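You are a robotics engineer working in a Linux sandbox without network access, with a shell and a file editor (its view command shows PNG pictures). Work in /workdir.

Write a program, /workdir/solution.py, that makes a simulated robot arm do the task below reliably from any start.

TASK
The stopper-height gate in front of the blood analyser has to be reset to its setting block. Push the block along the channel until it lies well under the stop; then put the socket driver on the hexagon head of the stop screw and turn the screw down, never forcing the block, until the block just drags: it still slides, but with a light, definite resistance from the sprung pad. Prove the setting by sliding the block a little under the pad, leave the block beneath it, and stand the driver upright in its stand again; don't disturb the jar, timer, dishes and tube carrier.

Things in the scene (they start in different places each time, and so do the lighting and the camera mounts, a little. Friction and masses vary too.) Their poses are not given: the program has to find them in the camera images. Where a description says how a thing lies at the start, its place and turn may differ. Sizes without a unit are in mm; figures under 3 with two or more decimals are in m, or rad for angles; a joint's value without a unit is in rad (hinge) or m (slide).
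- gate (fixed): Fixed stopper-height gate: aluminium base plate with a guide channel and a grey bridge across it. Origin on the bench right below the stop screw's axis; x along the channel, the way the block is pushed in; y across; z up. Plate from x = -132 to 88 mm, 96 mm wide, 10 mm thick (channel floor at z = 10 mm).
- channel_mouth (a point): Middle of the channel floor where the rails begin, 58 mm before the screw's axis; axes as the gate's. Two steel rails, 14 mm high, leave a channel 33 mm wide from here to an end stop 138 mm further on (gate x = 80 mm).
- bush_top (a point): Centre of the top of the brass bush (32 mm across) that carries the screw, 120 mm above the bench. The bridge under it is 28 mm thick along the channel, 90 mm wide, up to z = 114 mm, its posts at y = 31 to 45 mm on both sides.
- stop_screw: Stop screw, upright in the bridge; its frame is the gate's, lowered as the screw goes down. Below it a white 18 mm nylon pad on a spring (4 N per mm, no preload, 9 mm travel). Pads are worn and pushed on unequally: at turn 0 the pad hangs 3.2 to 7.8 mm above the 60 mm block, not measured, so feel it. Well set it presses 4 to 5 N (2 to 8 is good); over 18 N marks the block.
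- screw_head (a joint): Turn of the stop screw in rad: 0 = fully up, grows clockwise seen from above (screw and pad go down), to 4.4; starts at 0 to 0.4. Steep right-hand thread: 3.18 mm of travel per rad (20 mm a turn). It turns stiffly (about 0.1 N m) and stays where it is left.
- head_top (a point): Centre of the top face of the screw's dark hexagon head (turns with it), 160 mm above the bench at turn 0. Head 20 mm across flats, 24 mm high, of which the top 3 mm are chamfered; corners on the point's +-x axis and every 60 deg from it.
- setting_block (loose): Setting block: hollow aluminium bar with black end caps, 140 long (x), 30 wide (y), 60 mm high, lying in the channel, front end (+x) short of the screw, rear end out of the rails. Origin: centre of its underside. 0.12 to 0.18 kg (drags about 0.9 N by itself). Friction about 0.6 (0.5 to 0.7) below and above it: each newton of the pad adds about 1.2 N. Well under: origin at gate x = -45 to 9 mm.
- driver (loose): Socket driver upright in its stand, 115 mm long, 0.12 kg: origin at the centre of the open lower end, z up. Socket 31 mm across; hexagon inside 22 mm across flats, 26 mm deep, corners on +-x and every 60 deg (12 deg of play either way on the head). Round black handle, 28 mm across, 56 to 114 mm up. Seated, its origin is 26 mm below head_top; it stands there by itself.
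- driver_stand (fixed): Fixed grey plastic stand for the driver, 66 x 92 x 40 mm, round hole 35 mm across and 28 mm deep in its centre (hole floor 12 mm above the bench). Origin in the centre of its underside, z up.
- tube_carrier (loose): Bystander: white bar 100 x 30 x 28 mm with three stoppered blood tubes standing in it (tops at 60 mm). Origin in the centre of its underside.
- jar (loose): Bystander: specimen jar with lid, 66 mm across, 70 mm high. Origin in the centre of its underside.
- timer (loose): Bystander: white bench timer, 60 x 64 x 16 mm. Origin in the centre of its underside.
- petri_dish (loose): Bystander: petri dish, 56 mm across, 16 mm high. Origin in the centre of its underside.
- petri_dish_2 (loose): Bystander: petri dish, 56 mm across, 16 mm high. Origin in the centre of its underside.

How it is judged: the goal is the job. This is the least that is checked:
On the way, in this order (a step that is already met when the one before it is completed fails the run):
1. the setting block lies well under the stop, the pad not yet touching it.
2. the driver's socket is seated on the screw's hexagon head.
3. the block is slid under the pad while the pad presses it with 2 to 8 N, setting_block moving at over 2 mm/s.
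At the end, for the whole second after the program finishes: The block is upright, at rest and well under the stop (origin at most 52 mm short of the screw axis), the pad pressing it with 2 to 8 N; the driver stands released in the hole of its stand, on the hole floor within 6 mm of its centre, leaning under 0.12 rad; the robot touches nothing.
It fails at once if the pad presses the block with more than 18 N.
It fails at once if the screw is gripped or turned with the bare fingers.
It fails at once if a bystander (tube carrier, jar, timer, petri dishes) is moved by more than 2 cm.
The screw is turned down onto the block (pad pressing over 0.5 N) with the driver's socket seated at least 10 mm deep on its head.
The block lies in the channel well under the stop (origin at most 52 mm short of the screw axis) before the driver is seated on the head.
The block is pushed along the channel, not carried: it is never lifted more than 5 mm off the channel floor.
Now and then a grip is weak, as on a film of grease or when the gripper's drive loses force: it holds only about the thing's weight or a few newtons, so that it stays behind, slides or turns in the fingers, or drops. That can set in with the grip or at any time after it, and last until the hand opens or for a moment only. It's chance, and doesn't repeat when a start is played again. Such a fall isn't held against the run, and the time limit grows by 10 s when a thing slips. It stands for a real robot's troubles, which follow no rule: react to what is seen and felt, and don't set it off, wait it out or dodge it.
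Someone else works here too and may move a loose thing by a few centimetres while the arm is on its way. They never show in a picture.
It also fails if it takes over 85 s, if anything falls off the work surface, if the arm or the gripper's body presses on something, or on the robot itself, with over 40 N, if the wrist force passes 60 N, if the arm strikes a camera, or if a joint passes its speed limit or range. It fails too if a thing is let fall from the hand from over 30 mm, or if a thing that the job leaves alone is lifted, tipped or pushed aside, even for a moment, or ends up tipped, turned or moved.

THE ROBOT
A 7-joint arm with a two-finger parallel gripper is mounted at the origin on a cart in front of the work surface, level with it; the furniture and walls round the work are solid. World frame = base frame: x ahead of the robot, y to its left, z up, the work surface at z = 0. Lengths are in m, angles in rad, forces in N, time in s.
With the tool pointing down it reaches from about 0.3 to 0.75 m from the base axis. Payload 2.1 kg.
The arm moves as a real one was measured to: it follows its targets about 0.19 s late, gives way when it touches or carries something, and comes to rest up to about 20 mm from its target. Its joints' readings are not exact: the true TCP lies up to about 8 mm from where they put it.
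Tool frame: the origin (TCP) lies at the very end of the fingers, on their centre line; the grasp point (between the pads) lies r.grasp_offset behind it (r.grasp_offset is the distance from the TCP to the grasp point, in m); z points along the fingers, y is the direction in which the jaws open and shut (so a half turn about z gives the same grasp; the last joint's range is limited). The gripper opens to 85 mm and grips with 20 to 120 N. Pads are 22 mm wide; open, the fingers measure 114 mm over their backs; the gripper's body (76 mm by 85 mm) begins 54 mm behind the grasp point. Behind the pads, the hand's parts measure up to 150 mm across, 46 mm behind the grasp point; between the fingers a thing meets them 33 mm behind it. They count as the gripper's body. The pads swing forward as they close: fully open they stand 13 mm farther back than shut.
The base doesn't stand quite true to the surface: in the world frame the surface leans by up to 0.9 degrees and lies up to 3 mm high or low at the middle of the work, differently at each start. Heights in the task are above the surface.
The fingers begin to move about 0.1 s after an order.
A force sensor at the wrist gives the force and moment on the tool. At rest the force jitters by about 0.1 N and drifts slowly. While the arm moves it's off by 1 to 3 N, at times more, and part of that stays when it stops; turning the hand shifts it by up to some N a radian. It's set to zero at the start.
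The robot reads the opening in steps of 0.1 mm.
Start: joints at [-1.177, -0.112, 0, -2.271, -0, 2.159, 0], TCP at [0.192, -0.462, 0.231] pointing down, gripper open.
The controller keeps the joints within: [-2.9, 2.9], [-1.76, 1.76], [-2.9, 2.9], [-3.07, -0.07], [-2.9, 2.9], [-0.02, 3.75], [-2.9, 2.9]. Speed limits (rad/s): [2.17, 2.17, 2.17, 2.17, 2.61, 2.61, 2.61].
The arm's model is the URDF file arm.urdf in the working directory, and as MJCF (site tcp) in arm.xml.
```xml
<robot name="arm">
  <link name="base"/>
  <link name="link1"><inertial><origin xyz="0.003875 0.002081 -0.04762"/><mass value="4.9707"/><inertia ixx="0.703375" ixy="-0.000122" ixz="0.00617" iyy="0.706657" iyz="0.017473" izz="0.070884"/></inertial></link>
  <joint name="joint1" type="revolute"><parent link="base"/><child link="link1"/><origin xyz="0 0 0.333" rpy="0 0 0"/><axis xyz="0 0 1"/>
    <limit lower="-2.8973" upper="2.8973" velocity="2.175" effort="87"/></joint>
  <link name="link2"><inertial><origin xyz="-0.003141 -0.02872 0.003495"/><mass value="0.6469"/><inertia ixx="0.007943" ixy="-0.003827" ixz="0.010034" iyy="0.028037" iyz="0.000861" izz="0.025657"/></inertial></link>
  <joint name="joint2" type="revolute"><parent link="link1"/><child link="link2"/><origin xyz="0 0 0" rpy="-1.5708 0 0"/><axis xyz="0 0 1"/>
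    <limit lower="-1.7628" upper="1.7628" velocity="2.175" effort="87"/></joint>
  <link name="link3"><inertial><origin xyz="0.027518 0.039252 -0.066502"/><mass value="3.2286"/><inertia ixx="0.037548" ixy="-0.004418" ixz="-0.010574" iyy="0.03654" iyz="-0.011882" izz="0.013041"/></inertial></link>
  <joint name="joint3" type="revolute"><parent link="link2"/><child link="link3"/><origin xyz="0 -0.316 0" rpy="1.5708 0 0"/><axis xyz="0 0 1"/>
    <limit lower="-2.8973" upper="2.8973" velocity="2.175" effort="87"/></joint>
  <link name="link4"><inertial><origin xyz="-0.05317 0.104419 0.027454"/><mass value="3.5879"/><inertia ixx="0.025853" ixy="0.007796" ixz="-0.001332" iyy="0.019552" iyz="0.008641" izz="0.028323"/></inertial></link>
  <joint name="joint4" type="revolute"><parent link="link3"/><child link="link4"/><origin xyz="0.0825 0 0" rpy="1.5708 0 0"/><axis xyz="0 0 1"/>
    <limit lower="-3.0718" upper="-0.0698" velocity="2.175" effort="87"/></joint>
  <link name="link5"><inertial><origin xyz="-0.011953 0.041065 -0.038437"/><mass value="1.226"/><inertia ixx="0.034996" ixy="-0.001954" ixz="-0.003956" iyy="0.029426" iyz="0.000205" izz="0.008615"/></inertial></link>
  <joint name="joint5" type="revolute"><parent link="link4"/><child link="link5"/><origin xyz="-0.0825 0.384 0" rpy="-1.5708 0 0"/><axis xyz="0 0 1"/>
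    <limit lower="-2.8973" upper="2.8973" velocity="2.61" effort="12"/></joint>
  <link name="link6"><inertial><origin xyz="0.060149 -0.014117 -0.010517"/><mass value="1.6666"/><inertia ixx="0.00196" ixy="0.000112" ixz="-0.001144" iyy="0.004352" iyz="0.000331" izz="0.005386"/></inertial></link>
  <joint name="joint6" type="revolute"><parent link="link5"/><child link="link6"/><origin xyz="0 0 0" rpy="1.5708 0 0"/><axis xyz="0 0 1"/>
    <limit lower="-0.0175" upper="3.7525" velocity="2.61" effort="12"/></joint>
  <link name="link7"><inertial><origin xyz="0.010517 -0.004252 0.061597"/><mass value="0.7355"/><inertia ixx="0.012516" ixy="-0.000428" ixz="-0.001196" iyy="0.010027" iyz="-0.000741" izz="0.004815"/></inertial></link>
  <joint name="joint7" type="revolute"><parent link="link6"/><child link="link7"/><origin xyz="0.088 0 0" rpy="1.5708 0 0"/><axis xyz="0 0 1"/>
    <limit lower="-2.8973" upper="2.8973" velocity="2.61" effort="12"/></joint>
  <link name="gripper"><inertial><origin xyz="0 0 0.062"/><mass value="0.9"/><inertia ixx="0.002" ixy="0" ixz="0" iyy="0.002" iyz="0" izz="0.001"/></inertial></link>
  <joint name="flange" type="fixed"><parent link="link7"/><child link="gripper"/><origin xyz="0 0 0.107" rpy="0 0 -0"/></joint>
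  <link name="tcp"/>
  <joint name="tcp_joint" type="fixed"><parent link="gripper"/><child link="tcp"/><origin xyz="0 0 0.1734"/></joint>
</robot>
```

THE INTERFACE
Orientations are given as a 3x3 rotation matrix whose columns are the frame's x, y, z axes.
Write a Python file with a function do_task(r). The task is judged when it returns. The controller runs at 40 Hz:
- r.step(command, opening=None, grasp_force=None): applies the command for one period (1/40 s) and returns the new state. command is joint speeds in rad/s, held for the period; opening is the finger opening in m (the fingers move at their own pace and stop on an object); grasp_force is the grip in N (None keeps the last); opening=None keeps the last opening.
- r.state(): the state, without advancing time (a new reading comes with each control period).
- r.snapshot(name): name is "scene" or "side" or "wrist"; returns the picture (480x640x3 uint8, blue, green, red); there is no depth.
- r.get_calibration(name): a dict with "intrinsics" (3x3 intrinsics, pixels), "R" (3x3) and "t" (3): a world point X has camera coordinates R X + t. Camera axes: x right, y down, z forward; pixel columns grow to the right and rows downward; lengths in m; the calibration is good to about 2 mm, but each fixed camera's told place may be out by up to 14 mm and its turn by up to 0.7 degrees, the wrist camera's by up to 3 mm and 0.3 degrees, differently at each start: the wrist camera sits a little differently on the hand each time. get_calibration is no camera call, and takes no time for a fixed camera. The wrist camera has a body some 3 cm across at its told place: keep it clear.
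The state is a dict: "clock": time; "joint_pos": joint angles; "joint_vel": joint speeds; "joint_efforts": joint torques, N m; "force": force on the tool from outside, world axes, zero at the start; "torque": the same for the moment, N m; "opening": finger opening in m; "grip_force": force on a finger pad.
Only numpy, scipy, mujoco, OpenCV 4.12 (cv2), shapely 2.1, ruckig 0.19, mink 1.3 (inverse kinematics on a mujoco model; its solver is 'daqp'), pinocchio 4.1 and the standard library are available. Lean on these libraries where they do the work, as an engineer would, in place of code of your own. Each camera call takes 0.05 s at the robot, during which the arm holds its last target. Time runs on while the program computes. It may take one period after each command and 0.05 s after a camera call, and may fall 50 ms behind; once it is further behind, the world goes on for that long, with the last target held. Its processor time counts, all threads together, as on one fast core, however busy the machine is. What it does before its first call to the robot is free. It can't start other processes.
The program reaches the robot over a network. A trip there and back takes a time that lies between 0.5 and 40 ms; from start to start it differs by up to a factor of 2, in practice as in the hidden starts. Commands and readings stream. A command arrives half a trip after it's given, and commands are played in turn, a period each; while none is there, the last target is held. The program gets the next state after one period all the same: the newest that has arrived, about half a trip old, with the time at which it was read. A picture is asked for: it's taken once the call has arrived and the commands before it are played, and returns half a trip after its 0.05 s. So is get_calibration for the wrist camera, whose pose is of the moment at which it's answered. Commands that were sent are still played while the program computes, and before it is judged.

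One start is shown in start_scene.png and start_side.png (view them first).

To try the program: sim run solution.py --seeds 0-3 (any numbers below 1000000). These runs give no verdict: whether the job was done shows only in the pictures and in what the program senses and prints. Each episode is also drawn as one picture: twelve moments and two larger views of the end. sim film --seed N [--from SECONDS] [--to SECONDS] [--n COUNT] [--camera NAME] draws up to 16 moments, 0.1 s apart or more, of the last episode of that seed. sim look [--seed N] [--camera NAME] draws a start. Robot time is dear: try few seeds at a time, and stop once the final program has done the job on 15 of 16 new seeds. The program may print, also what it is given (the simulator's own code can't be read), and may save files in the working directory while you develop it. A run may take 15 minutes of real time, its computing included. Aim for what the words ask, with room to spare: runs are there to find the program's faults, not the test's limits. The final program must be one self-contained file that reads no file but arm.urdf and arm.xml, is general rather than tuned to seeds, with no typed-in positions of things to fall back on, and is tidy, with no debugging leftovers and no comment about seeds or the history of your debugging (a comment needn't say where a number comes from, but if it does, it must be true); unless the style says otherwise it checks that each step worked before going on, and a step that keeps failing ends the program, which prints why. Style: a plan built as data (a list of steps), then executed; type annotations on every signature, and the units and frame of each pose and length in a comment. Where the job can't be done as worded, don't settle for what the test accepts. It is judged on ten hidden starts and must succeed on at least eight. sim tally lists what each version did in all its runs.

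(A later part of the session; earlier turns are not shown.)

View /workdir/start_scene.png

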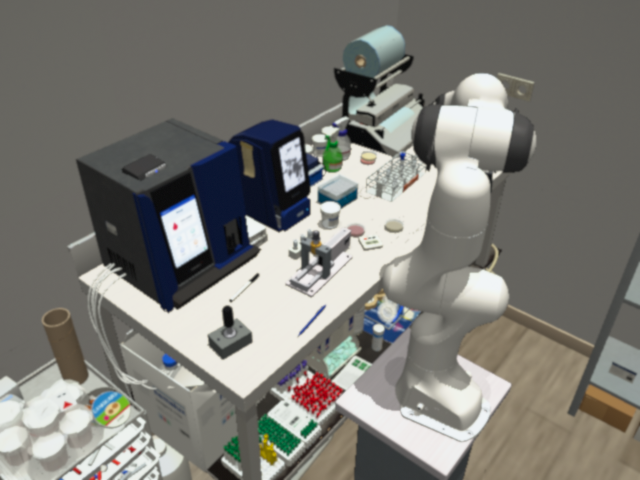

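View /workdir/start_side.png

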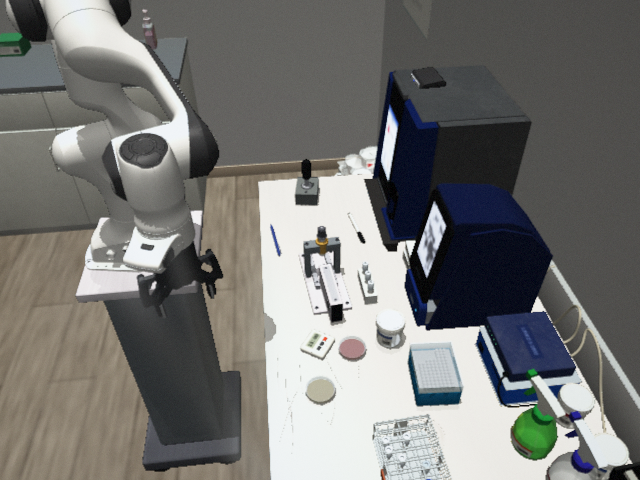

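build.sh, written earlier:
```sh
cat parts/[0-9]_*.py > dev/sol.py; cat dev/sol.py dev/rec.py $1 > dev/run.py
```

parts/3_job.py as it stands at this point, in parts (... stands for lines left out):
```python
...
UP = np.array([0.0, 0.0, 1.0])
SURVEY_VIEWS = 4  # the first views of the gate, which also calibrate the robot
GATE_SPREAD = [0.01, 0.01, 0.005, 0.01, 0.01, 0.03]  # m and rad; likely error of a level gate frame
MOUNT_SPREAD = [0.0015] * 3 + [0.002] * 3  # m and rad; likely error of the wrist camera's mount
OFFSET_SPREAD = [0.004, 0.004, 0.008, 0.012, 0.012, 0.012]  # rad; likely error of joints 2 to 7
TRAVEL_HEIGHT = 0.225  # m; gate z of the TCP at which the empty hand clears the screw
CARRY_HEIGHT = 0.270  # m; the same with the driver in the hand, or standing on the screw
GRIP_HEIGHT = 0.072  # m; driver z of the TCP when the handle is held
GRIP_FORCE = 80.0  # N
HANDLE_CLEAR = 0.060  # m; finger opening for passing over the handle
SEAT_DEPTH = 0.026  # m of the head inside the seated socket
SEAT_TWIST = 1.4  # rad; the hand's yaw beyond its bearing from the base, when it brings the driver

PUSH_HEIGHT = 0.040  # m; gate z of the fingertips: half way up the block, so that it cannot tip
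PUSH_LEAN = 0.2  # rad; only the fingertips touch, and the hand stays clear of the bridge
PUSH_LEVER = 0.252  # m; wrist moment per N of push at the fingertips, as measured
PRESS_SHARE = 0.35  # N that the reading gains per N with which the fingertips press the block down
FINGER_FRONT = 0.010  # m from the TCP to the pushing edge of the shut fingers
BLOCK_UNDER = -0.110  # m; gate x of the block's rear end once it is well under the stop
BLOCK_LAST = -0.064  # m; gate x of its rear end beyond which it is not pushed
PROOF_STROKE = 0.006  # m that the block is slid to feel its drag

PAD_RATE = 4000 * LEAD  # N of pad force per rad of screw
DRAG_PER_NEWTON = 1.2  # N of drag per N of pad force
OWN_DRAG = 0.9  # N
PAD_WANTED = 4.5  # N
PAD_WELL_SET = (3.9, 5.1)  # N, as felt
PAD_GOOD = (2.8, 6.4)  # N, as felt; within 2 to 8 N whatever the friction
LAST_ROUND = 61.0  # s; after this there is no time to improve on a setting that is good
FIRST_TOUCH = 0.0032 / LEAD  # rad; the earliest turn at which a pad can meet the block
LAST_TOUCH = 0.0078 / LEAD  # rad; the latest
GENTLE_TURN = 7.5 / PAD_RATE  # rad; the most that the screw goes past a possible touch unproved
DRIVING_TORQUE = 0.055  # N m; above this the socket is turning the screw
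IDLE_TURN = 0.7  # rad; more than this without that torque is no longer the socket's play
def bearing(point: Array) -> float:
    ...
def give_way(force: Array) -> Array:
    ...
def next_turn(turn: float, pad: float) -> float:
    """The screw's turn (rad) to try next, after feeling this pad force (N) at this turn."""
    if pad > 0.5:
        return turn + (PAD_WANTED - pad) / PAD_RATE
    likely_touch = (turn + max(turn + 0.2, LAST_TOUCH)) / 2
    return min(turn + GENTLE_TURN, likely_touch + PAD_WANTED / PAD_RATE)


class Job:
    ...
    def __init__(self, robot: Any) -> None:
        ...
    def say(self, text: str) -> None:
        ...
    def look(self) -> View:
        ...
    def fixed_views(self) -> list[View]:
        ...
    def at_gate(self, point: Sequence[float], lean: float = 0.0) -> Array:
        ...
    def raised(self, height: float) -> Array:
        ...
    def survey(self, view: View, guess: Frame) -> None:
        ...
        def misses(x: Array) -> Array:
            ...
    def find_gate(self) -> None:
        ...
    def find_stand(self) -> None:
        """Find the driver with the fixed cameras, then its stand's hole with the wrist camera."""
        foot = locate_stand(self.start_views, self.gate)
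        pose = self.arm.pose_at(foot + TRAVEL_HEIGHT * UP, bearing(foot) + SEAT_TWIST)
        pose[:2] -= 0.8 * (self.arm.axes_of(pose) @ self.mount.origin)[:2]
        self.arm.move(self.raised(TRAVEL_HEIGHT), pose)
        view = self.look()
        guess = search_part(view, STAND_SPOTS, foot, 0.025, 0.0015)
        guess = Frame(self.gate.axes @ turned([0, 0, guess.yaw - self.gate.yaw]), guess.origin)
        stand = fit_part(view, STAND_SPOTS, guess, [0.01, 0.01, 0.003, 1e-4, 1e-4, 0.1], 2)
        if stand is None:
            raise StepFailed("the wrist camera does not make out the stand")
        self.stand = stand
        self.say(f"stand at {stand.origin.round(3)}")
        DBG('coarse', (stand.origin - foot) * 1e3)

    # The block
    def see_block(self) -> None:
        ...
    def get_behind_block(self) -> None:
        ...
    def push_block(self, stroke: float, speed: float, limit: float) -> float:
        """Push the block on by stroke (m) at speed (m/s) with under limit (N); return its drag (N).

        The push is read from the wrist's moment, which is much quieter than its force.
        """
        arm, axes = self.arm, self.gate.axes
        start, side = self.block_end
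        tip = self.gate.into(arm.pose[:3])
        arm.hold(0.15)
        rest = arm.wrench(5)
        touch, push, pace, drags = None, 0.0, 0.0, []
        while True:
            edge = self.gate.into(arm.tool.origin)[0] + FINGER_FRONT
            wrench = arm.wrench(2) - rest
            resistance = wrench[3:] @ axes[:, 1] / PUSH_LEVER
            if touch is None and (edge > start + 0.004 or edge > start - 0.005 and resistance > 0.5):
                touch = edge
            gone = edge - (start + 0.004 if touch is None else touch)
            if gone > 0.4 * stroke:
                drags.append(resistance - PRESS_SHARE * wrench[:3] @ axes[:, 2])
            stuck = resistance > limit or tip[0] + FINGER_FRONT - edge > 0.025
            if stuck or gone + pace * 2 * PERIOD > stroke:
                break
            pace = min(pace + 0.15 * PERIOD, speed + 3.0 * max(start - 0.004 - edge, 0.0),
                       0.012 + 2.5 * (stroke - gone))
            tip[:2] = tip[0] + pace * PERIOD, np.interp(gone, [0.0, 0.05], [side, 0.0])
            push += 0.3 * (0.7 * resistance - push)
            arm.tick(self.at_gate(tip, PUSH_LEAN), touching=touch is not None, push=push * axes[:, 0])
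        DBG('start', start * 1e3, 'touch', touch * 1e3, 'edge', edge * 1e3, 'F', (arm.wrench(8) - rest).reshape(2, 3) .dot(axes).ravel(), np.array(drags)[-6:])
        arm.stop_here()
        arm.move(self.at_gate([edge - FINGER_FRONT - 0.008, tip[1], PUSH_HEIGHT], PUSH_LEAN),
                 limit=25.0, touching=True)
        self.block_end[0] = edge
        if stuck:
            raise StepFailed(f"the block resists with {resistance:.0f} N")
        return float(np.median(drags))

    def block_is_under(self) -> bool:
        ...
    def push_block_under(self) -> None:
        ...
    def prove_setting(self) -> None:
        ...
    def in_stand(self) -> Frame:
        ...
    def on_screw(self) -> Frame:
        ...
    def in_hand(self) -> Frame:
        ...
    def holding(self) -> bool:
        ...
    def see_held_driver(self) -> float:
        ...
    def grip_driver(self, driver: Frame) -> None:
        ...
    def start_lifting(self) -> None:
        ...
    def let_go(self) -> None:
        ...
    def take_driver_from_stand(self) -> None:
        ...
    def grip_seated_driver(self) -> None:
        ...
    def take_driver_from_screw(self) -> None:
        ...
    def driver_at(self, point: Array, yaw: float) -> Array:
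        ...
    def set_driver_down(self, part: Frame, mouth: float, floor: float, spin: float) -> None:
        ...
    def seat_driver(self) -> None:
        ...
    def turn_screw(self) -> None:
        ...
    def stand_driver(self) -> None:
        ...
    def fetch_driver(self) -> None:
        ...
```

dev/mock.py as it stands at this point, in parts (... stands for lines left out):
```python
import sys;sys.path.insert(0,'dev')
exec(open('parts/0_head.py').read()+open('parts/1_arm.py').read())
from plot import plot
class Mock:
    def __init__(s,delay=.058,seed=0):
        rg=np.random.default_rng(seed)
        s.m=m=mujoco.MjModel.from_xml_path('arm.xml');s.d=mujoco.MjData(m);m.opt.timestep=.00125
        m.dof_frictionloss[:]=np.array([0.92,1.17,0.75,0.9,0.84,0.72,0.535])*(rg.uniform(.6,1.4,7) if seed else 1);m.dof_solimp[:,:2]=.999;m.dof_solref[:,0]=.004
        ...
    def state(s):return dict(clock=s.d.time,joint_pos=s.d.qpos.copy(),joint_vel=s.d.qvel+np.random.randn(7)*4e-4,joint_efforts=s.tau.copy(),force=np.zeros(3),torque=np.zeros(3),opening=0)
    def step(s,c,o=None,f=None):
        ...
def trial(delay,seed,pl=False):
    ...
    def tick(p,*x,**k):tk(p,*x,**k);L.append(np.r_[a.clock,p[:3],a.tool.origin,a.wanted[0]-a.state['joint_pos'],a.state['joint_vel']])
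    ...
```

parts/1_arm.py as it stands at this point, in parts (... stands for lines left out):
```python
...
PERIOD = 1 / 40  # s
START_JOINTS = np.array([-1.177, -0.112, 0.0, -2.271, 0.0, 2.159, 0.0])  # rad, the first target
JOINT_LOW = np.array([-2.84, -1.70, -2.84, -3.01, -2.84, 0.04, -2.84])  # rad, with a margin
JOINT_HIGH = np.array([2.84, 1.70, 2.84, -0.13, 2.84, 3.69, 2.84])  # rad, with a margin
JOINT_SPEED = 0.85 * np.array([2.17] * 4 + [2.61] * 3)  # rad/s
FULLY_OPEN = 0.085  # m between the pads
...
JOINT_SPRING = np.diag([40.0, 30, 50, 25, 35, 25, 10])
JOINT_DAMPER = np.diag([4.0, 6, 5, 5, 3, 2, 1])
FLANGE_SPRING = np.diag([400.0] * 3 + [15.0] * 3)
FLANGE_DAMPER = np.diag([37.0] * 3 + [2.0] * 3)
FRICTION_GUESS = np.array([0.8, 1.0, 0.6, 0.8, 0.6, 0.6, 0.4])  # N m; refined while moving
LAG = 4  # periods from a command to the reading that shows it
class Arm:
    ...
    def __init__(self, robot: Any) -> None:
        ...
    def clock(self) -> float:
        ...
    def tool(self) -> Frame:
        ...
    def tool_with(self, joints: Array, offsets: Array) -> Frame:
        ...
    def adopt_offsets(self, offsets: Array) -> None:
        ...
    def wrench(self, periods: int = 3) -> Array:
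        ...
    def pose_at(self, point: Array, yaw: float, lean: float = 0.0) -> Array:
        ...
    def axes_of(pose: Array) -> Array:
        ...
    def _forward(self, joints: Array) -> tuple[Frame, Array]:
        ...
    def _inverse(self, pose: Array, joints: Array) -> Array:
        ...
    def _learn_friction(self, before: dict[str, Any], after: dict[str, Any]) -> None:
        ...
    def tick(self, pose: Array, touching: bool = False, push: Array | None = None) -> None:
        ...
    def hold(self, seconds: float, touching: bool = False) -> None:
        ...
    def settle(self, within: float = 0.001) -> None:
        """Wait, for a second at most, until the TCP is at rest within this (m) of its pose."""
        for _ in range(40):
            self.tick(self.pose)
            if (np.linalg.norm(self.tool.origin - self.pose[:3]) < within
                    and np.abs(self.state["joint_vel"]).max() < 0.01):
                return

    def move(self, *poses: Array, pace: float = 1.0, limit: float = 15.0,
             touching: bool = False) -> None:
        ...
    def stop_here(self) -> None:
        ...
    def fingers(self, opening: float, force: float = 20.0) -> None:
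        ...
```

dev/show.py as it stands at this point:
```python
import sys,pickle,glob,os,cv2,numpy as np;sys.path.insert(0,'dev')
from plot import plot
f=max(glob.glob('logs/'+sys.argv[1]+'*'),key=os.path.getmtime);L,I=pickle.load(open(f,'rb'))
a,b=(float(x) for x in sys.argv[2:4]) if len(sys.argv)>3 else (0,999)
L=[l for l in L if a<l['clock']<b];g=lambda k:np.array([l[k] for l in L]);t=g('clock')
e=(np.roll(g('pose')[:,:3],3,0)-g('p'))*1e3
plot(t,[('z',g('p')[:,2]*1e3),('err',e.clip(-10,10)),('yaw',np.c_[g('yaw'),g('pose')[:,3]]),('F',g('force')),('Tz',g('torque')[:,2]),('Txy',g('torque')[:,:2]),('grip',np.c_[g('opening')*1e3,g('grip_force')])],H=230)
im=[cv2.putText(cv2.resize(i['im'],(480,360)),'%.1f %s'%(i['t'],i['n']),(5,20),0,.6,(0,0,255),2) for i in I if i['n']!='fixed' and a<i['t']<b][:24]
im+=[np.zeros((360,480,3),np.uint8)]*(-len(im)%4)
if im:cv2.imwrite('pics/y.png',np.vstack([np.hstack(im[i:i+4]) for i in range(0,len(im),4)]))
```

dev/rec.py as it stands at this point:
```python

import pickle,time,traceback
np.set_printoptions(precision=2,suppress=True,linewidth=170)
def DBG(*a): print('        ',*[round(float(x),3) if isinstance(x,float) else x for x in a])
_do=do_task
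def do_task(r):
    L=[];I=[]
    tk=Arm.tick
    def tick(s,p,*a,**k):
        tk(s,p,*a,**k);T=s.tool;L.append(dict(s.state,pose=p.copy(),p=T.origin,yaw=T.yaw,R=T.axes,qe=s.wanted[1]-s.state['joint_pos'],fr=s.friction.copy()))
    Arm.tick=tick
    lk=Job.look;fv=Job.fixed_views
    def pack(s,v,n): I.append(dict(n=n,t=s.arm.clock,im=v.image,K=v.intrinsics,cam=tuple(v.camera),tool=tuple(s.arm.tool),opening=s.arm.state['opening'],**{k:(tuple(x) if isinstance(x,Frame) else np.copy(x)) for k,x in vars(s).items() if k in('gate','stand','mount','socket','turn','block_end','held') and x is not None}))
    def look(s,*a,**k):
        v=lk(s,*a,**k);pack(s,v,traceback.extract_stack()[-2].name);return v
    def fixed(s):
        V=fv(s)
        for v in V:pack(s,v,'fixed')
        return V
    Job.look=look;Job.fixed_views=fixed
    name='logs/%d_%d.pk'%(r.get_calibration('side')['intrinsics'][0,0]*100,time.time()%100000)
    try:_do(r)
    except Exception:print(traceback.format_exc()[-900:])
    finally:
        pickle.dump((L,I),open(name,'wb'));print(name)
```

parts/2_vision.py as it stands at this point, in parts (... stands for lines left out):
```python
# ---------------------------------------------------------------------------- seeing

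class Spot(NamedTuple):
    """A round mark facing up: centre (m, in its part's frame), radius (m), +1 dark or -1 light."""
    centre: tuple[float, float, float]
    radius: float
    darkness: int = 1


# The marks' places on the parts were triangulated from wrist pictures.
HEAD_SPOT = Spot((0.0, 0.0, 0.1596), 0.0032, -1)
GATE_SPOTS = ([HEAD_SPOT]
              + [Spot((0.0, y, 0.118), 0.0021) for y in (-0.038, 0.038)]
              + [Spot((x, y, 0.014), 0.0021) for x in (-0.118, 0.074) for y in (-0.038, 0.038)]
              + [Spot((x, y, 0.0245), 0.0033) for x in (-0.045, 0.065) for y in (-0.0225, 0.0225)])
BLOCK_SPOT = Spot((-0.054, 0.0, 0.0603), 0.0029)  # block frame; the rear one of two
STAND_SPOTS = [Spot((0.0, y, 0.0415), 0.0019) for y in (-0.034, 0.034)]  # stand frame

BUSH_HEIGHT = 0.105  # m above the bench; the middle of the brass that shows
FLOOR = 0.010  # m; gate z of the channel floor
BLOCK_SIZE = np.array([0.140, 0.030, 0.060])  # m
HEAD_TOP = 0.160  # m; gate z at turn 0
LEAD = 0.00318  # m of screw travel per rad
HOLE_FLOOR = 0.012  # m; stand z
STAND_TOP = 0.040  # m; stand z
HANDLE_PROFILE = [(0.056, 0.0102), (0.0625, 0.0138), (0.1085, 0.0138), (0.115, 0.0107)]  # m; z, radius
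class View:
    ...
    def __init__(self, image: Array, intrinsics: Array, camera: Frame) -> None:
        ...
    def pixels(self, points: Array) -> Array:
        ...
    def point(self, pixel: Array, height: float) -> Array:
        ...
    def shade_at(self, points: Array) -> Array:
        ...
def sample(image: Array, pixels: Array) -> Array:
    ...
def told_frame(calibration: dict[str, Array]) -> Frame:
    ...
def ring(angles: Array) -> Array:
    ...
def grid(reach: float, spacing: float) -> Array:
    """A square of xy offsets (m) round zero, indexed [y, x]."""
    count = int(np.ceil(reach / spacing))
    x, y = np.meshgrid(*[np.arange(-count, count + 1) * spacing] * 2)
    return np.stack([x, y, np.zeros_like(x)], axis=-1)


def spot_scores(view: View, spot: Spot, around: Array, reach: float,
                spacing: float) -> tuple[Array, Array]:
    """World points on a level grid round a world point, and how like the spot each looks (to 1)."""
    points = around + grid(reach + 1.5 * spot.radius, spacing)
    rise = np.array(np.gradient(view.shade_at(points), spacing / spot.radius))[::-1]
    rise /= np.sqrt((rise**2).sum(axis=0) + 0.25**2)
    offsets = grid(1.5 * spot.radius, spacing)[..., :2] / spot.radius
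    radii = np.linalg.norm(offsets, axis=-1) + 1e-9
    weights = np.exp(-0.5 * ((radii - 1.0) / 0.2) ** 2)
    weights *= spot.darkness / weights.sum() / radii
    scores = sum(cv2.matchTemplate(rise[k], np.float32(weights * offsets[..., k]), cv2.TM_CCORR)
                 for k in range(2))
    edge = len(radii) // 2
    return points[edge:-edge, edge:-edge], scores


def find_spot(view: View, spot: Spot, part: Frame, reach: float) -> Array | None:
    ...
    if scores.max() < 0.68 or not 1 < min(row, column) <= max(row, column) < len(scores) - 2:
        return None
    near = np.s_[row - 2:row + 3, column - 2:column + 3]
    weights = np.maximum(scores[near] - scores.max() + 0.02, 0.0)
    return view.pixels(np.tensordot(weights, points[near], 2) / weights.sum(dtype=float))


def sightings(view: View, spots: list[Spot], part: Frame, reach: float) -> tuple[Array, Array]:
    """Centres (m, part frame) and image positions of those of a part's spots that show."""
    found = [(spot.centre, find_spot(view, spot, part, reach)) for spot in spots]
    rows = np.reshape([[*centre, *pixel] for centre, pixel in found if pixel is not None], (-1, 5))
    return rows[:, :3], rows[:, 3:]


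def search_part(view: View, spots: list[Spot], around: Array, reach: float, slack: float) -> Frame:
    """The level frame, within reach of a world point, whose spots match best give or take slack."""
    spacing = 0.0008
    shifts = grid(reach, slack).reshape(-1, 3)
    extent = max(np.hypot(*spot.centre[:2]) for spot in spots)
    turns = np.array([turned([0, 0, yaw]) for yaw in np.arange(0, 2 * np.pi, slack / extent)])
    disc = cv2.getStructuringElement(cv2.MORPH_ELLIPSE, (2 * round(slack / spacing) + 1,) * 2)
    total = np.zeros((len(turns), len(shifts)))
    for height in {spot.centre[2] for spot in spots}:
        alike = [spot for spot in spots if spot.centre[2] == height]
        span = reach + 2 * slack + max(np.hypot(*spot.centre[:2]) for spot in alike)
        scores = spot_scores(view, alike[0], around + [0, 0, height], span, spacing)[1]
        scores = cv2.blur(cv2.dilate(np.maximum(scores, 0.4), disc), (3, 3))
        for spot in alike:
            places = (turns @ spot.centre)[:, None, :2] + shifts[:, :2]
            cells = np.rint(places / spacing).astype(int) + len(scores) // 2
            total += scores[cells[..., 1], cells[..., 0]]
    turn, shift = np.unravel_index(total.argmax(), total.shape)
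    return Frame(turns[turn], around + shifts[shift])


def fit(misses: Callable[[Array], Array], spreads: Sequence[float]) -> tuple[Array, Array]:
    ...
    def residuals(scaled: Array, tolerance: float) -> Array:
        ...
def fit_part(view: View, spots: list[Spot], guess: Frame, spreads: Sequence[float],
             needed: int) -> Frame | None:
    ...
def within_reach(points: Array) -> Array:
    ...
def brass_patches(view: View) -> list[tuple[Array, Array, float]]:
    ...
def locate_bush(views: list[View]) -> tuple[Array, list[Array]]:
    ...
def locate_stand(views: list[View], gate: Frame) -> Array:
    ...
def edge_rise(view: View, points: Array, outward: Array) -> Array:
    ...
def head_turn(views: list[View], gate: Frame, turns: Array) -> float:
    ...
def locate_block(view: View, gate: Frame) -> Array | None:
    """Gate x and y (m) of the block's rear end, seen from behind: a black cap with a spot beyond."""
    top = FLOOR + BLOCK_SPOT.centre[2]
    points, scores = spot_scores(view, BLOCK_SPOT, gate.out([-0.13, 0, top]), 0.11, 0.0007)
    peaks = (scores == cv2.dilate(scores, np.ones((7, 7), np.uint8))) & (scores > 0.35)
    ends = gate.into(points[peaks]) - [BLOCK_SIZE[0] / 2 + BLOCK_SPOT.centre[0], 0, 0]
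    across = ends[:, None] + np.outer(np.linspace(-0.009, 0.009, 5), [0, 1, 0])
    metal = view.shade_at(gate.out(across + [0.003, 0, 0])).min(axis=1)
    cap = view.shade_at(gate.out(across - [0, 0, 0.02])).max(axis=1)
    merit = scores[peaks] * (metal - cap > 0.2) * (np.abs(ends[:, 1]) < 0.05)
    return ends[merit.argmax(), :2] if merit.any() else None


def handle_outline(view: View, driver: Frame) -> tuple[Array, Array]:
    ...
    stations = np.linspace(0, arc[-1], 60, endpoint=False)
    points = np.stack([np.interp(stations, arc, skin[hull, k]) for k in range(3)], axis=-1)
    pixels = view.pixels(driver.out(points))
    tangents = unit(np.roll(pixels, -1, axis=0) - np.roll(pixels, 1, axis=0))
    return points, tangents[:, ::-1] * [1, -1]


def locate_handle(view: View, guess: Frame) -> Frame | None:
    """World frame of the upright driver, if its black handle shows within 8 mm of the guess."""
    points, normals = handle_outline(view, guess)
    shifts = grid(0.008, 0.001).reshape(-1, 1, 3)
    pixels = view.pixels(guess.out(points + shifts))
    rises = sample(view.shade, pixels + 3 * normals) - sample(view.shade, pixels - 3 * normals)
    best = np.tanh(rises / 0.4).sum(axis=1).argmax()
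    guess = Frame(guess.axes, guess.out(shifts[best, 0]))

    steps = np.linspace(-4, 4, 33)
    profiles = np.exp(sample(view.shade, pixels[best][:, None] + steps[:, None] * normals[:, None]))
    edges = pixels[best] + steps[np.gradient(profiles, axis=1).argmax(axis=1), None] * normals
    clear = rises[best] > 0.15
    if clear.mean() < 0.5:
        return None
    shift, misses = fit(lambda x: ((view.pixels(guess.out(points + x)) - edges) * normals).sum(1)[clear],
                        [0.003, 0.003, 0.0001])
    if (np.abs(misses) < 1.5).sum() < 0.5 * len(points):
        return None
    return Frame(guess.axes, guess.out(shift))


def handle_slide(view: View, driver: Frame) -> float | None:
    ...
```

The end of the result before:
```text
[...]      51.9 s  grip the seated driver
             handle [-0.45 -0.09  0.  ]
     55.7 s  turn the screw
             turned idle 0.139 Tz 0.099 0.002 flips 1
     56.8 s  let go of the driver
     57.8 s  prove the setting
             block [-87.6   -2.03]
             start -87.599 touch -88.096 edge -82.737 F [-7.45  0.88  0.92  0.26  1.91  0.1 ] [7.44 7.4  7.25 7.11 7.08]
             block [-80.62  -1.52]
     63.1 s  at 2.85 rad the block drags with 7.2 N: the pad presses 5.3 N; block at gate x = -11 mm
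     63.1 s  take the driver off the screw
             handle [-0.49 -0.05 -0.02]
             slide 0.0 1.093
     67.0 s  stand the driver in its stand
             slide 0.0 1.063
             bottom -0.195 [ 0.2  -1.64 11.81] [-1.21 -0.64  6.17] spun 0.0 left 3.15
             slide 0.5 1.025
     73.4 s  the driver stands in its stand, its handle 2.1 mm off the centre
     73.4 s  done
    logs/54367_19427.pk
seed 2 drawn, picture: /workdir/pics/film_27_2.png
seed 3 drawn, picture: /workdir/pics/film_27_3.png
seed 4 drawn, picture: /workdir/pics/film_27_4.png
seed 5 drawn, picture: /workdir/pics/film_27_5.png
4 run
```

```bash
cd /workdir; sed -i "s/r.get_calibration('side')\['intrinsics'\]\[0,0\]\*100/abs(r.get_calibration('side')['t'][0])*1e7%9000+1000/" dev/rec.py
python3 - <<'E'
s=open('parts/3_job.py').read()
s=s.replace("""            resistance = wrench[3:] @ axes[:, 1] / PUSH_LEVER
""","""            sideways, resistance = wrench[3:] @ axes[:, :2] / PUSH_LEVER
""").replace("wrench[:3] @ axes[:, 2])","wrench[:3] @ axes[:, 2] - RAIL_SHARE * abs(sideways))")
s=s.replace("""            tip[:2] = tip[0] + pace * PERIOD, np.interp(gone, [0.0, 0.05], [side, 0.0])
""","""            tip[0] += pace * PERIOD
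            if touch is not None:
                tip[1] += (0.003 * np.clip(sideways, -2.0, 2.0) - tip[1] * pace / 0.04) * PERIOD
""").replace("start, side = self.block_end","start = self.block_end[0]").replace("FINGER_FRONT = ","RAIL_SHARE = 0.6  # N that it gains per N with which they press it against a rail\nFINGER_FRONT = ").replace("if pad > 0.5","if pad > 0.8")
open('parts/3_job.py','w').write(s)
s=open('parts/1_arm.py').read()
s=s.replace("np.linalg.norm(self.tool.origin - self.pose[:3]) < within","np.linalg.norm((self.tool.origin - self.pose[:3]) * [1, 1, 0.3]) < within")
s=s.replace("at rest within this (m) of its pose","at rest within this (m) sideways of its pose")
open('parts/1_arm.py','w').write(s)
E
sh dev/build.sh; sim run dev/run.py --seeds 3 | tail -5; python3 - <<'E'
exec(open('dev/ld.py').read())
L,I=load();i=I[-1];v=i['v'];F=[I[0]['v'],I[1]['v']];g=i['gate'];b,px=locate_bush(F);B=g.out([0,0,BUSH_HEIGHT])
for w,p in zip(F,px):w.camera=Frame(w.camera.axes,w.camera.origin+B-w.point(p,B[2]))
f=locate_stand(F,g);s=search_part(v,STAND_SPOTS,f,.025,.0015);print(f*1e3,s.origin*1e3,[spot_scores(v,x,s.out(x.centre),.004,.0002)[1].max() for x in STAND_SPOTS])
im=v.image.copy()
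for x in STAND_SPOTS:cv2.circle(im,tuple(v.pixels(s.out(x.centre)).astype(int)),12,(0,0,255),1)
cv2.imwrite('pics/y.png',cv2.resize(im[:240,160:480],None,fx=4,fy=4))
E
```

View /workdir/pics/y.png

```text
     12.9 s  find the stand
     13.4 s  stopped: could not find the stand in 3 tries: the wrist camera does not make out the stand
    logs/4156_19603.pk
seed 3 drawn, picture: /workdir/pics/film_28_3.png
1 run
[544.2  220.21   2.58] [548.7  223.21   2.58] [np.float32(0.59226996), np.float32(0.8734233)]
```

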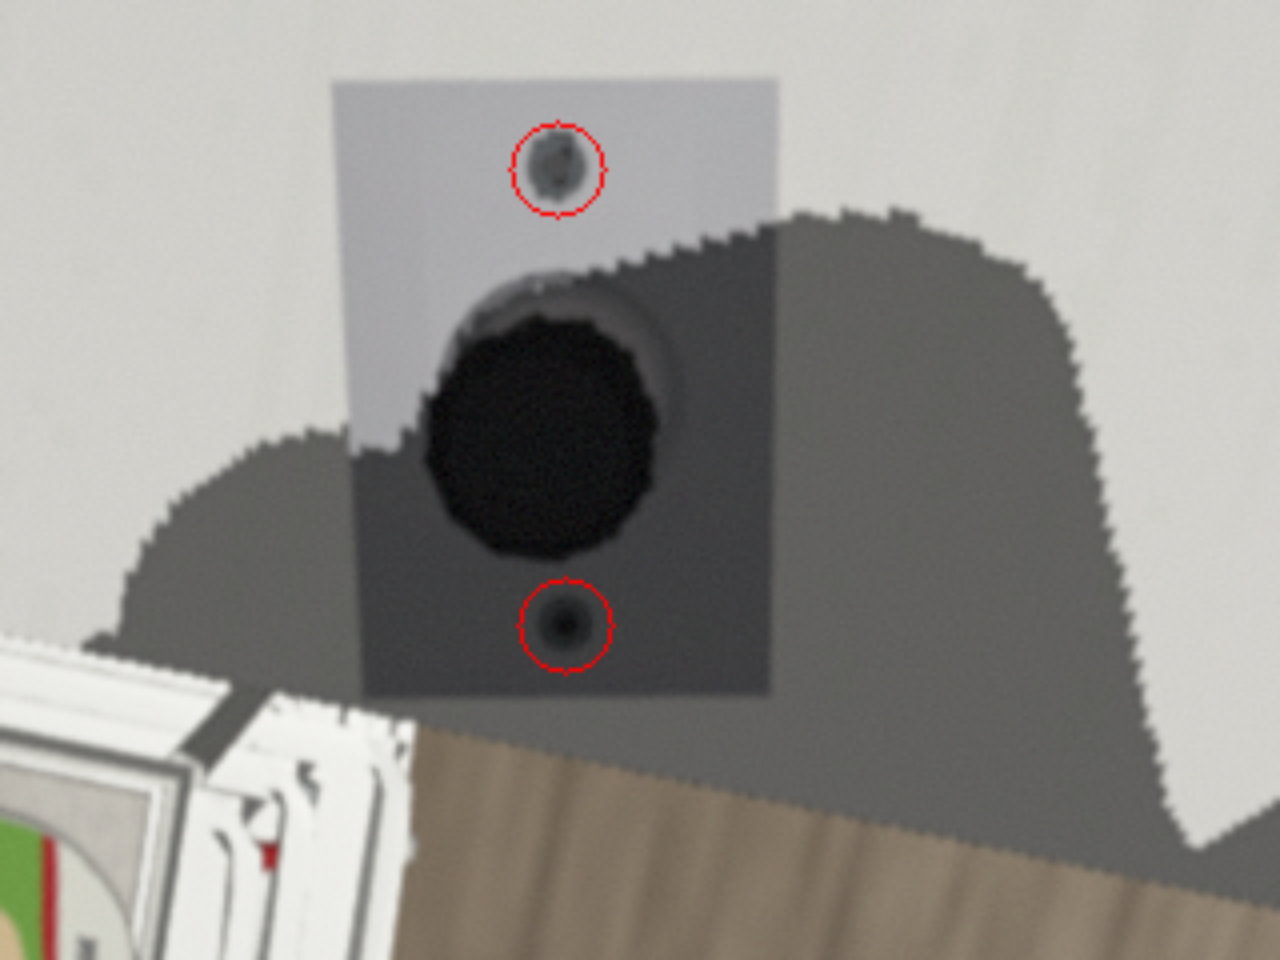

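```bash
cd /workdir; python3 - <<'E'
s=open('parts/2_vision.py').read()
a=s.index("class Spot");b=s.index("BUSH_HEIGHT =")
s=s[:a]+'''class Spot(NamedTuple):
    """A round mark facing up."""
    centre: tuple[float, float, float]  # m, in its part's frame
    radii: tuple[float, ...]  # m; its rims, the most exact first
    darkness: int = 1  # +1 if darker than its surroundings, -1 if lighter


# The marks' places on the parts were triangulated from wrist pictures.
BOLT = (0.0020, 0.0042)  # m; a bolt's socket and its head
GATE_SPOTS = ([Spot((0.0, 0.0, 0.1596), (0.0032,), -1)]
              + [Spot((0.0, y, 0.118), BOLT) for y in (-0.038, 0.038)]
              + [Spot((x, y, 0.014), BOLT) for x in (-0.118, 0.074) for y in (-0.038, 0.038)]
              + [Spot((x, y, 0.0245), (0.0033,)) for x in (-0.045, 0.065) for y in (-0.0225, 0.0225)])
BLOCK_SPOT = Spot((-0.054, 0.0, 0.0603), (0.0029,))  # the rear one of two
STAND_SPOTS = [Spot((0.0, y, 0.0415), BOLT) for y in (-0.034, 0.034)]

'''+s[b:]
a=s.index("def spot_scores");b=s.index("def sightings")
s=s[:a]+'''def rim_scores(view: View, spot: Spot, around: Array, reach: float,
               spacing: float) -> tuple[Array, Array]:
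    """A level grid of world points (m), and for each of a spot's rims how well (up to 1) it fits there."""
    size = 1.5 * max(spot.radii)
    points = around + grid(reach + size, spacing)
    slopes = np.array(np.gradient(view.shade_at(points), spacing))[::-1]
    offsets = grid(size, spacing)[..., :2]
    distances = np.linalg.norm(offsets, axis=-1) + 1e-9
    scores = []
    for radius in spot.radii:
        rise = slopes / np.sqrt((slopes**2).sum(axis=0) + (0.25 / radius) ** 2)
        weights = np.exp(-0.5 * ((distances / radius - 1.0) / 0.2) ** 2)
        weights *= spot.darkness / weights.sum() / distances
        scores.append(sum(cv2.matchTemplate(rise[k], np.float32(weights * offsets[..., k]), cv2.TM_CCORR)
                          for k in range(2)))
    edge = len(offsets) // 2
    return points[edge:-edge, edge:-edge], np.array(scores)


def find_spot(view: View, spot: Spot, part: Frame, reach: float) -> Array | None:
    """Image position of a part's spot, if it shows within reach (m) of where it is expected."""
    points, rims = rim_scores(view, spot, part.out(spot.centre), reach, 0.0002)
    for scores in rims:
        row, column = np.unravel_index(scores.argmax(), scores.shape)
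        if scores.max() > 0.66 and 1 < min(row, column) <= max(row, column) < len(scores) - 2:
            near = np.s_[row - 2:row + 3, column - 2:column + 3]
            weights = np.maximum(scores[near] - scores.max() + 0.02, 0.0)
            return view.pixels(np.tensordot(weights, points[near], 2) / weights.sum(dtype=float))
    return None


'''+s[b:]
s=s.replace("spot_scores(view, alike[0], around + [0, 0, height], span, spacing)[1]","rim_scores(view, alike[0], around + [0, 0, height], span, spacing)[1].max(axis=0)")
s=s.replace("points, scores = spot_scores(view, BLOCK_SPOT","points, (scores,) = rim_scores(view, BLOCK_SPOT")
s=s.replace('''guess: Frame) -> Frame | None:
    """World frame of the upright driver, if its black handle shows within 8 mm of the guess."""''','''guess: Frame, reach: float = 0.008) -> Frame | None:
    """World frame of the upright driver, if its black handle shows within reach (m) of the guess."""''').replace("grid(0.008, 0.001)","grid(reach, 0.001)")
open('parts/2_vision.py','w').write(s)
s=open('parts/3_job.py').read()
s=s.replace('''        if stand is None:
            raise StepFailed("the wrist camera does not make out the stand")
''','''        if stand is None:
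            driver = locate_handle(view, Frame(self.gate.axes, foot + HOLE_FLOOR * UP), 0.025)
            driver = driver and locate_handle(view, driver)
            if driver is None:
                raise StepFailed("the wrist camera makes out neither the stand nor the driver")
            stand = Frame(driver.axes, driver.out([0, 0, -HOLE_FLOOR]))
''').replace("0.8 * (self.arm.axes_of","0.85 * (self.arm.axes_of")
open('parts/3_job.py','w').write(s)
E
sh dev/build.sh; python3 - <<'E'
exec(open('dev/ld.py').read())
L,I=load('54367_18761');print(L[-2]['p'],L[-2]['yaw'],L[-1]['p'])
E
sim run dev/run.py --seeds 7-12 | grep -v -e ' s  let go' -e ' s  prove' -e ' s  grip' -e ' s  turn' -e ' s  find' -e drawn -e '  block \['
```

```text
[0.62 0.07 0.22] 1.4225760880508462 [0.63 0.07 0.22]
seed 7: ran (81.05 s, 0.47 s of it while the program computed)
  peaks (forces smoothed over 0.04 s; joint_speed as a share of its limit): {'wrist_N': 10.16, 'joint_speed': 0.68}
  printed:
      4.7 s  gate at [0.52 0.08 0.  ], yaw 1.47, screw at 0.36 rad
      4.7 s  push the block under the stop
             start -172.049 touch -169.176 edge -107.498 F [-1.42  0.45  0.61  0.01  0.34 -0.  ] [1.14 1.08 1.01 0.98 1.07 1.17]
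             survey [  0.34  -0.21   0.45   2.57  -0.96  -1.02   0.65  -1.43   1.2   16.33 -10.74 -21.82] left 2.978 52 slope [12.   -5.41]
     12.9 s  stand at [0.41 0.13 0.  ]
             coarse [ 8.8   2.72 -3.03]
     12.9 s  take the driver from its stand
             handle [0.04 0.68 0.3 ]
             slide 3.0 0.922
     15.6 s  the driver has slid 3 mm down in the fingers
     15.6 s  not yet: the grip is weak
     16.6 s  take the driver from its stand
             handle [-1.03  0.66  0.24]
             slide 12.5 0.949
     19.3 s  the driver has slid 13 mm down in the fingers
     19.3 s  not yet: the grip is weak
     20.3 s  take the driver from its stand
             handle [-1.43  0.86  0.21]
             slide 2.0 0.93
     22.8 s  seat the driver on the screw
             slide 2.0 1.016
             bottom -0.932 [  0.55  -0.16 131.93] [-0.91  1.6   3.64] spun 0.255 left 2.525
             slide 2.0 0.987
             turned idle 0.435 Tz 0.114 0.015 flips 1
             start -107.224 touch -108.247 edge -102.552 F [-0.93 -0.07 -0.01 -0.    0.27 -0.  ] [1.15 1.19 1.17 1.08 0.97 0.97]
     36.8 s  not yet: at 1.60 rad the block drags with 1.1 N: the pad presses 0.2 N
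             handle [-0.56 -0.22 -0.07]
             turned idle 0.135 Tz 0.111 0.011 flips 1
             start -100.191 touch -100.962 edge -95.579 F [-9.83 -0.33  0.66  0.02  2.59 -0.01] [ 9.98 10.03  9.99  9.94  9.91]
     48.1 s  not yet: at 2.19 rad the block drags with 10.0 N: the pad presses 7.6 N
             handle [-1.04  0.14 -0.15]
             turned idle 0.361 Tz -0.1 -0.023 flips 1
             start -93.157 touch -93.688 edge -88.188 F [-5.51  0.12  0.41  0.    1.44 -0.  ] [5.56 5.45 5.48 5.55 5.61]
     58.7 s  not yet: at 1.94 rad the block drags with 5.5 N: the pad presses 3.9 N
             handle [-1.08 -0.01 -0.05]
             turned idle 0.351 Tz 0.088 0.003 flips 1
             start -85.486 touch -86.184 edge -80.417 F [-6.22  0.03  0.83  0.01  1.66 -0.  ] [6.37 6.31 6.21 6.15 6.19 6.17]
     69.8 s  at 1.99 rad the block drags with 6.2 N: the pad presses 4.4 N; block at gate x = -8 mm
     69.8 s  take the driver off the screw
             handle [-0.93 -0.05 -0.02]
             slide 0.5 1.01
     73.9 s  stand the driver in its stand
             slide 0.0 0.964
             bottom 2.05 [ 0.4   1.89 14.06] [-2.01 -0.64  6.18] spun 0.0 left 3.2
             slide 0.5 0.926
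     79.6 s  the driver stands in its stand, its handle 1.9 mm off the centre
     79.6 s  done
    logs/4076_19806.pk
seed 8: ran (63.3 s, 0.42 s of it while the program computed)
  peaks (forces smoothed over 0.04 s; joint_speed as a share of its limit): {'wrist_N': 7.48, 'joint_speed': 0.66}
  printed:
      4.3 s  gate at [ 0.44 -0.12  0.  ], yaw 1.64, screw at 0.07 rad
      4.3 s  push the block under the stop
             start -163.614 touch -162.61 edge -109.549 F [-0.19 -0.19 -0.42 -0.    0.2  -0.01] [0.89 0.9  0.91 0.92 0.99 1.  ]
             survey [  0.52  -1.33  -0.    -0.81  -1.57  -0.95  -0.61  -0.17  -5.9   10.42  -4.53 -13.04] left 1.643 52 slope [-6.02  6.85]
     12.8 s  stand at [ 0.45  0.22 -0.  ]
             coarse [-3.47 -2.52  1.77]
     12.8 s  take the driver from its stand
             handle [-0.55  0.49 -0.11]
             slide -1.0 1.088
     15.5 s  seat the driver on the screw
             slide -1.0 1.281
             bottom 0.968 [ -0.25   0.39 134.75] [-1.37  0.65  4.36] spun 1.11 left 1.85
             slide -0.5 1.127
             turned idle 0.257 Tz 0.108 0.029 flips 1
             start -108.737 touch -108.15 edge -102.605 F [-1.82  0.17  0.81  0.01  0.29  0.01] [0.78 0.81 0.88 0.93 0.92 0.82]
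     30.4 s  not yet: at 1.60 rad the block drags with 0.9 N: the pad presses 0.0 N
             handle [ 0.28 -0.54 -0.14]
             turned idle 0.135 Tz 0.101 0.02 flips 1
             start -101.822 touch -101.145 edge -95.539 F [-7.6   0.29 -0.23  0.04  1.95 -0.  ] [7.7  7.64 7.71 7.77 7.77]
     41.0 s  not yet: at 2.19 rad the block drags with 7.7 N: the pad presses 5.7 N
             handle [-0.13 -0.4  -0.08]
             turned idle 0.369 Tz -0.083 -0.0 flips 1
             start -94.15 touch -93.659 edge -88.115 F [-6.07 -0.1   0.66  0.05  1.58  0.01] [5.94 5.89 5.91 5.91 5.89]
     51.8 s  at 2.09 rad the block drags with 5.9 N: the pad presses 4.2 N; block at gate x = -17 mm
     51.8 s  take the driver off the screw
             handle [-0.65 -0.37 -0.1 ]
             slide -0.5 1.119
     55.4 s  stand the driver in its stand
             slide -1.0 1.167
             bottom 0.25 [ 0.2   0.09 12.25] [-1.31 -0.93  5.91] spun 0.0 left 2.875
             slide -0.5 1.075
     61.9 s  the driver stands in its stand, its handle 0.3 mm off the centre
     61.9 s  done
    logs/9985_19806.pk
seed 9: ran (61.53 s, 0.44 s of it while the program computed)
  peaks (forces smoothed over 0.04 s; joint_speed as a share of its limit): {'wrist_N': 8.98, 'joint_speed': 0.67}
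  printed:
      4.1 s  gate at [ 0.47 -0.11  0.  ], yaw 1.64, screw at 0.06 rad
      4.1 s  push the block under the stop
             start -165.705 touch -164.118 edge -108.932 F [-0.7  -0.1  -0.59 -0.01  0.23 -0.  ] [1.12 1.07 1.   1.01 1.04 1.07]
             survey [ -1.97  -0.97   0.22  -4.02   0.12  -0.05  -1.59  -1.14  -0.23  10.95 -11.64 -15.1 ] left 2.003 48 slope [-8.02 13.44]
     11.9 s  stand at [0.52 0.13 0.  ]
             coarse [3.04 1.19 0.75]
     11.9 s  take the driver from its stand
             handle [0.09 1.26 0.13]
             slide 1.5 0.516
     14.7 s  seat the driver on the screw
             slide 1.5 0.414
             bottom 1.017 [  0.52   0.31 134.82] [-2.19 -0.47  3.64] spun 0.315 left 3.05
             slide 1.5 0.468
             turned idle 0.047 Tz 0.122 0.012 flips 1
             start -108.856 touch -108.615 edge -103.242 F [-1.35 -0.55  0.36  0.02  0.31  0.02] [1.11 1.02 1.03 1.06 0.98 0.96]
     28.8 s  not yet: at 1.60 rad the block drags with 1.0 N: the pad presses 0.1 N
             handle [-0.1  -0.1   0.16]
             turned idle 0.135 Tz 0.128 0.023 flips 1
             start -101.881 touch -101.602 edge -96.146 F [-8.98  0.22  0.14  0.    2.36 -0.01] [9.37 9.29 9.26 9.28 9.28]
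     39.5 s  not yet: at 2.19 rad the block drags with 9.3 N: the pad presses 7.0 N
             handle [-0.82  0.19  0.1 ]
             turned idle 0.372 Tz -0.094 -0.005 flips 1
             start -94.906 touch -94.183 edge -88.324 F [-6.14  0.48 -0.14  0.    1.54 -0.  ] [6.16 6.19 6.13 6.05 6.06]
     50.4 s  at 1.99 rad the block drags with 6.1 N: the pad presses 4.4 N; block at gate x = -17 mm
     50.4 s  take the driver off the screw
             handle [-1.19 -0.61  0.1 ]
             slide -2.0 0.503
     53.8 s  stand the driver in its stand
             slide -1.5 0.518
             bottom 0.566 [ 0.69  0.32 12.56] [-1.44  0.2   5.43] spun 0.0 left 2.65
             slide -1.0 0.56
     60.1 s  the driver stands in its stand, its handle 0.9 mm off the centre
     60.1 s  done
    logs/6483_19806.pk
seed 10: ran (63.44 s, 0.47 s of it while the program computed)
  peaks (forces smoothed over 0.04 s; joint_speed as a share of its limit): {'wrist_N': 6.05, 'joint_speed': 0.67}
  printed:
      4.0 s  gate at [ 0.46 -0.18  0.  ], yaw 1.44, screw at 0.20 rad
      4.0 s  push the block under the stop
             start -168.49 touch -166.85 edge -108.913 F [-0.8  -0.01  0.03 -0.    0.22  0.01] [0.8  0.86 0.91 0.91 0.9  0.84]
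             survey [  0.96  -2.36  -0.39  -1.21   2.47   0.34  -1.33  -0.77  -1.66  14.86  -8.78 -15.78] left 0.567 48 slope [ 4.99 10.73]
     12.2 s  stand at [0.45 0.15 0.  ]
             coarse [-1.46  6.17  0.02]
     12.2 s  take the driver from its stand
             handle [ 0.46  0.38 -0.08]
             slide 1.5 1.019
     14.8 s  seat the driver on the screw
             slide 1.0 0.956
             bottom 2.431 [ -0.46   0.38 135.62] [0.52 0.92 2.76] spun 0.585 left 2.5
             slide 1.0 0.964
             turned idle 0.483 Tz 0.107 -0.001 flips 1
             start -107.805 touch -108.436 edge -102.939 F [-1.13  0.2  -0.05  0.04  0.28  0.01] [1.02 1.04 1.1  1.08 1.05 1.04]
     29.8 s  not yet: at 1.60 rad the block drags with 1.0 N: the pad presses 0.1 N
             handle [-0.28 -0.15  0.05]
             turned idle 0.135 Tz 0.112 0.033 flips 1
             start -100.608 touch -101.327 edge -95.883 F [-1.39  0.78  0.81  0.12  0.41  0.04] [1.08 1.12 1.05 0.99 1.03 1.08]
     40.3 s  not yet: at 2.19 rad the block drags with 1.0 N: the pad presses 0.1 N
             handle [-0.78  0.17 -0.03]
             turned idle 0.135 Tz 0.102 0.017 flips 1
             start -92.879 touch -94.225 edge -88.736 F [-6.11  0.34  0.22  0.12  1.55  0.04] [5.8  5.8  5.81 5.8  5.7 ]
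     51.9 s  at 2.67 rad the block drags with 5.8 N: the pad presses 4.1 N; block at gate x = -16 mm
     51.9 s  take the driver off the screw
             handle [-0.95  0.32 -0.01]
             slide 1.5 1.033
     55.5 s  stand the driver in its stand
             slide 1.5 1.098
             bottom 0.661 [ 0.42 -0.91 12.66] [-2.04 -0.53  5.27] spun 0.0 left 3.325
             slide 1.5 0.993
     62.0 s  the driver stands in its stand, its handle 1.4 mm off the centre
     62.0 s  done
    logs/4461_19806.pk
seed 11: ran (76.48 s, 0.46 s of it while the program computed)
  peaks (forces smoothed over 0.04 s; joint_speed as a share of its limit): {'wrist_N': 8.9, 'joint_speed': 0.7}
  printed:
      4.3 s  gate at [ 0.46 -0.01 -0.  ], yaw 1.40, screw at 0.33 rad
      4.3 s  push the block under the stop
             start -174.31 touch -170.034 edge -106.108 F [-1.31 -0.19  0.26  0.    0.24 -0.  ] [0.86 0.87 0.84 0.85 0.85 0.83]
             survey [ -1.16  -2.54  -1.17   0.17  -3.11  -1.22  -1.36  -0.98  -5.33  13.36  -4.39 -15.56] left 4.072 56 slope [-6.63 -6.23]
     12.7 s  stand at [ 0.44  0.19 -0.01]
             coarse [ 6.08 12.76  0.06]
     12.7 s  take the driver from its stand
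             handle [-0.09  0.71  0.03]
             slide 0.0 1.153
     15.3 s  seat the driver on the screw
             slide 0.0 1.279
             bottom 1.762 [  0.74  -0.02 134.72] [-0.9  -0.51  4.12] spun 1.08 left 1.5
             slide 1.0 1.304
             turned idle 0.063 Tz 0.116 0.011 flips 1
             start -106.188 touch -105.942 edge -100.498 F [-1.03  0.21  0.81  0.02  0.31  0.  ] [0.84 0.92 1.   0.97 0.96 0.88]
     29.1 s  not yet: at 1.60 rad the block drags with 0.9 N: the pad presses 0.0 N
             handle [0.2  0.3  0.09]
             turned idle 0.136 Tz 0.109 0.018 flips 1
             start -98.945 touch -98.452 edge -92.692 F [-1.34 -0.05  0.38  0.05  0.32  0.01] [1.   1.03 1.08 1.09 1.07 1.08]
     39.4 s  not yet: at 2.19 rad the block drags with 1.1 N: the pad presses 0.1 N
             handle [0.22 0.43 0.06]
             turned idle 0.136 Tz 0.113 0.01 flips 1
             start -91.121 touch -90.837 edge -84.918 F [-8.78  0.26  0.9   0.03  2.28  0.  ] [8.7  8.63 8.58 8.59 8.62]
     50.0 s  not yet: at 2.67 rad the block drags with 8.6 N: the pad presses 6.4 N
             handle [-0.04  0.52  0.14]
     55.0 s  not yet: the screw does not follow the hand
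             handle [0.29 0.52 0.12]
             turned idle 0.002 Tz -0.106 -0.019 flips 1
             start -83.407 touch -82.944 edge -77.293 F [-7.03  0.11  0.68  0.05  1.66  0.01] [6.25 6.27 6.26 6.21 6.15]
     65.5 s  at 2.52 rad the block drags with 6.3 N: the pad presses 4.5 N; block at gate x = -6 mm
     65.5 s  take the driver off the screw
             handle [-0.1   0.39  0.11]
             slide 0.0 1.288
     68.9 s  stand the driver in its stand
             slide 3.0 1.127
     71.1 s  the driver has slid 3 mm down in the fingers
             bottom 2.503 [ 0.35 -0.06 14.51] [-2.04 -0.27  5.36] spun 0.0 left 3.0
             slide -0.5 1.088
     75.1 s  the driver stands in its stand, its handle 3.1 mm off the centre
     75.1 s  done
    logs/2187_19899.pk
seed 12: ran (88.23 s, 0.49 s of it while the program computed)
  peaks (forces smoothed over 0.04 s; joint_speed as a share of its limit): {'wrist_N': 12.58, 'joint_speed': 0.7}
  printed:
      4.3 s  gate at [ 0.5  -0.05  0.  ], yaw 1.45, screw at 0.28 rad
      4.3 s  push the block under the stop
             start -171.276 touch -169.883 edge -109.01 F [-0.56 -0.17 -0.08 -0.01  0.24 -0.01] [0.91 0.97 0.94 0.92 0.95 0.97]
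             survey [ -0.79   0.51   0.13  -0.61   2.69   0.46   0.23  -1.71  -1.99  13.76  -9.5  -19.19] left 0.647 56 slope [-8.55 -7.88]
     12.5 s  stand at [0.49 0.21 0.  ]
             coarse [ 5.28 -4.02 -0.06]
     12.5 s  take the driver from its stand
             handle [-0.06  1.34  0.03]
             slide 2.5 1.169
     15.4 s  seat the driver on the screw
             slide 1.5 1.377
             bottom 16.627 [  0.73  -0.02 149.74] [-0.97 -0.83  3.4 ] spun 1.25 left -0.025
             slide 1.5 1.217
     23.3 s  not yet: the socket stops 17 mm short
     23.3 s  fetch the driver if it has fallen
     23.3 s  stand the driver in its stand
             slide 2.0 1.15
             bottom 1.018 [-1.15  0.44 13.01] [-1.31 -0.73  4.78] spun 0.0 left 2.95
             slide 2.5 1.114
     29.8 s  the driver stands in its stand, its handle 1.5 mm off the centre
     29.8 s  push the block under the stop
     29.8 s  take the driver from its stand
             handle [-1.6  -0.19 -0.02]
             slide 1.5 1.169
     32.0 s  seat the driver on the screw
             slide 1.5 1.194
             bottom 1.58 [  0.81  -0.46 134.69] [-1.36 -1.18  4.1 ] spun 0.36 left 2.75
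             slide 1.5 1.112
             turned idle 0.098 Tz 0.113 0.016 flips 1
             start -108.814 touch -108.457 edge -103.038 F [-1.75  0.16  0.4   0.    0.34  0.01] [1.22 1.21 1.21 1.21 1.19 1.06]
     46.3 s  not yet: at 1.60 rad the block drags with 1.2 N: the pad presses 0.3 N
             handle [-0.   -0.26  0.07]
             turned idle 0.136 Tz 0.098 0.007 flips 1
             start -101.705 touch -101.161 edge -95.584 F [-1.13  0.04  0.03  0.01  0.31  0.01] [1.2  1.25 1.13 1.1  1.22 1.25]
     56.1 s  not yet: at 2.19 rad the block drags with 1.2 N: the pad presses 0.3 N
             handle [-0.5   0.27  0.18]
             turned idle 0.135 Tz 0.109 0.02 flips 1
             start -93.974 touch -93.727 edge -88.189 F [-1.22  0.18  0.34  0.02  0.33 -0.  ] [1.25 1.25 1.23 1.23 1.09 0.96]
     65.8 s  not yet: at 2.67 rad the block drags with 1.2 N: the pad presses 0.3 N
             handle [-0.54  0.59  0.14]
             turned idle 0.229 Tz 0.117 0.029 flips 1
             start -86.865 touch -86.239 edge -80.335 F [-6.61  0.37 -0.17  0.02  1.85 -0.01] [7.32 7.34 7.35 7.35 7.34]
     76.9 s  at 3.13 rad the block drags with 7.3 N: the pad presses 5.4 N; block at gate x = -9 mm
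     76.9 s  take the driver off the screw
             handle [-0.62 -0.12  0.17]
             slide -2.0 1.167
     80.3 s  stand the driver in its stand
             slide -2.0 1.176
             bottom -1.008 [-0.99  0.33 10.99] [-1.62  0.32  6.08] spun 0.0 left 2.7
             slide -2.0 1.182
     86.8 s  the driver stands in its stand, its handle 1.5 mm off the centre
     86.8 s  done
    logs/4705_19899.pk
6 run
```

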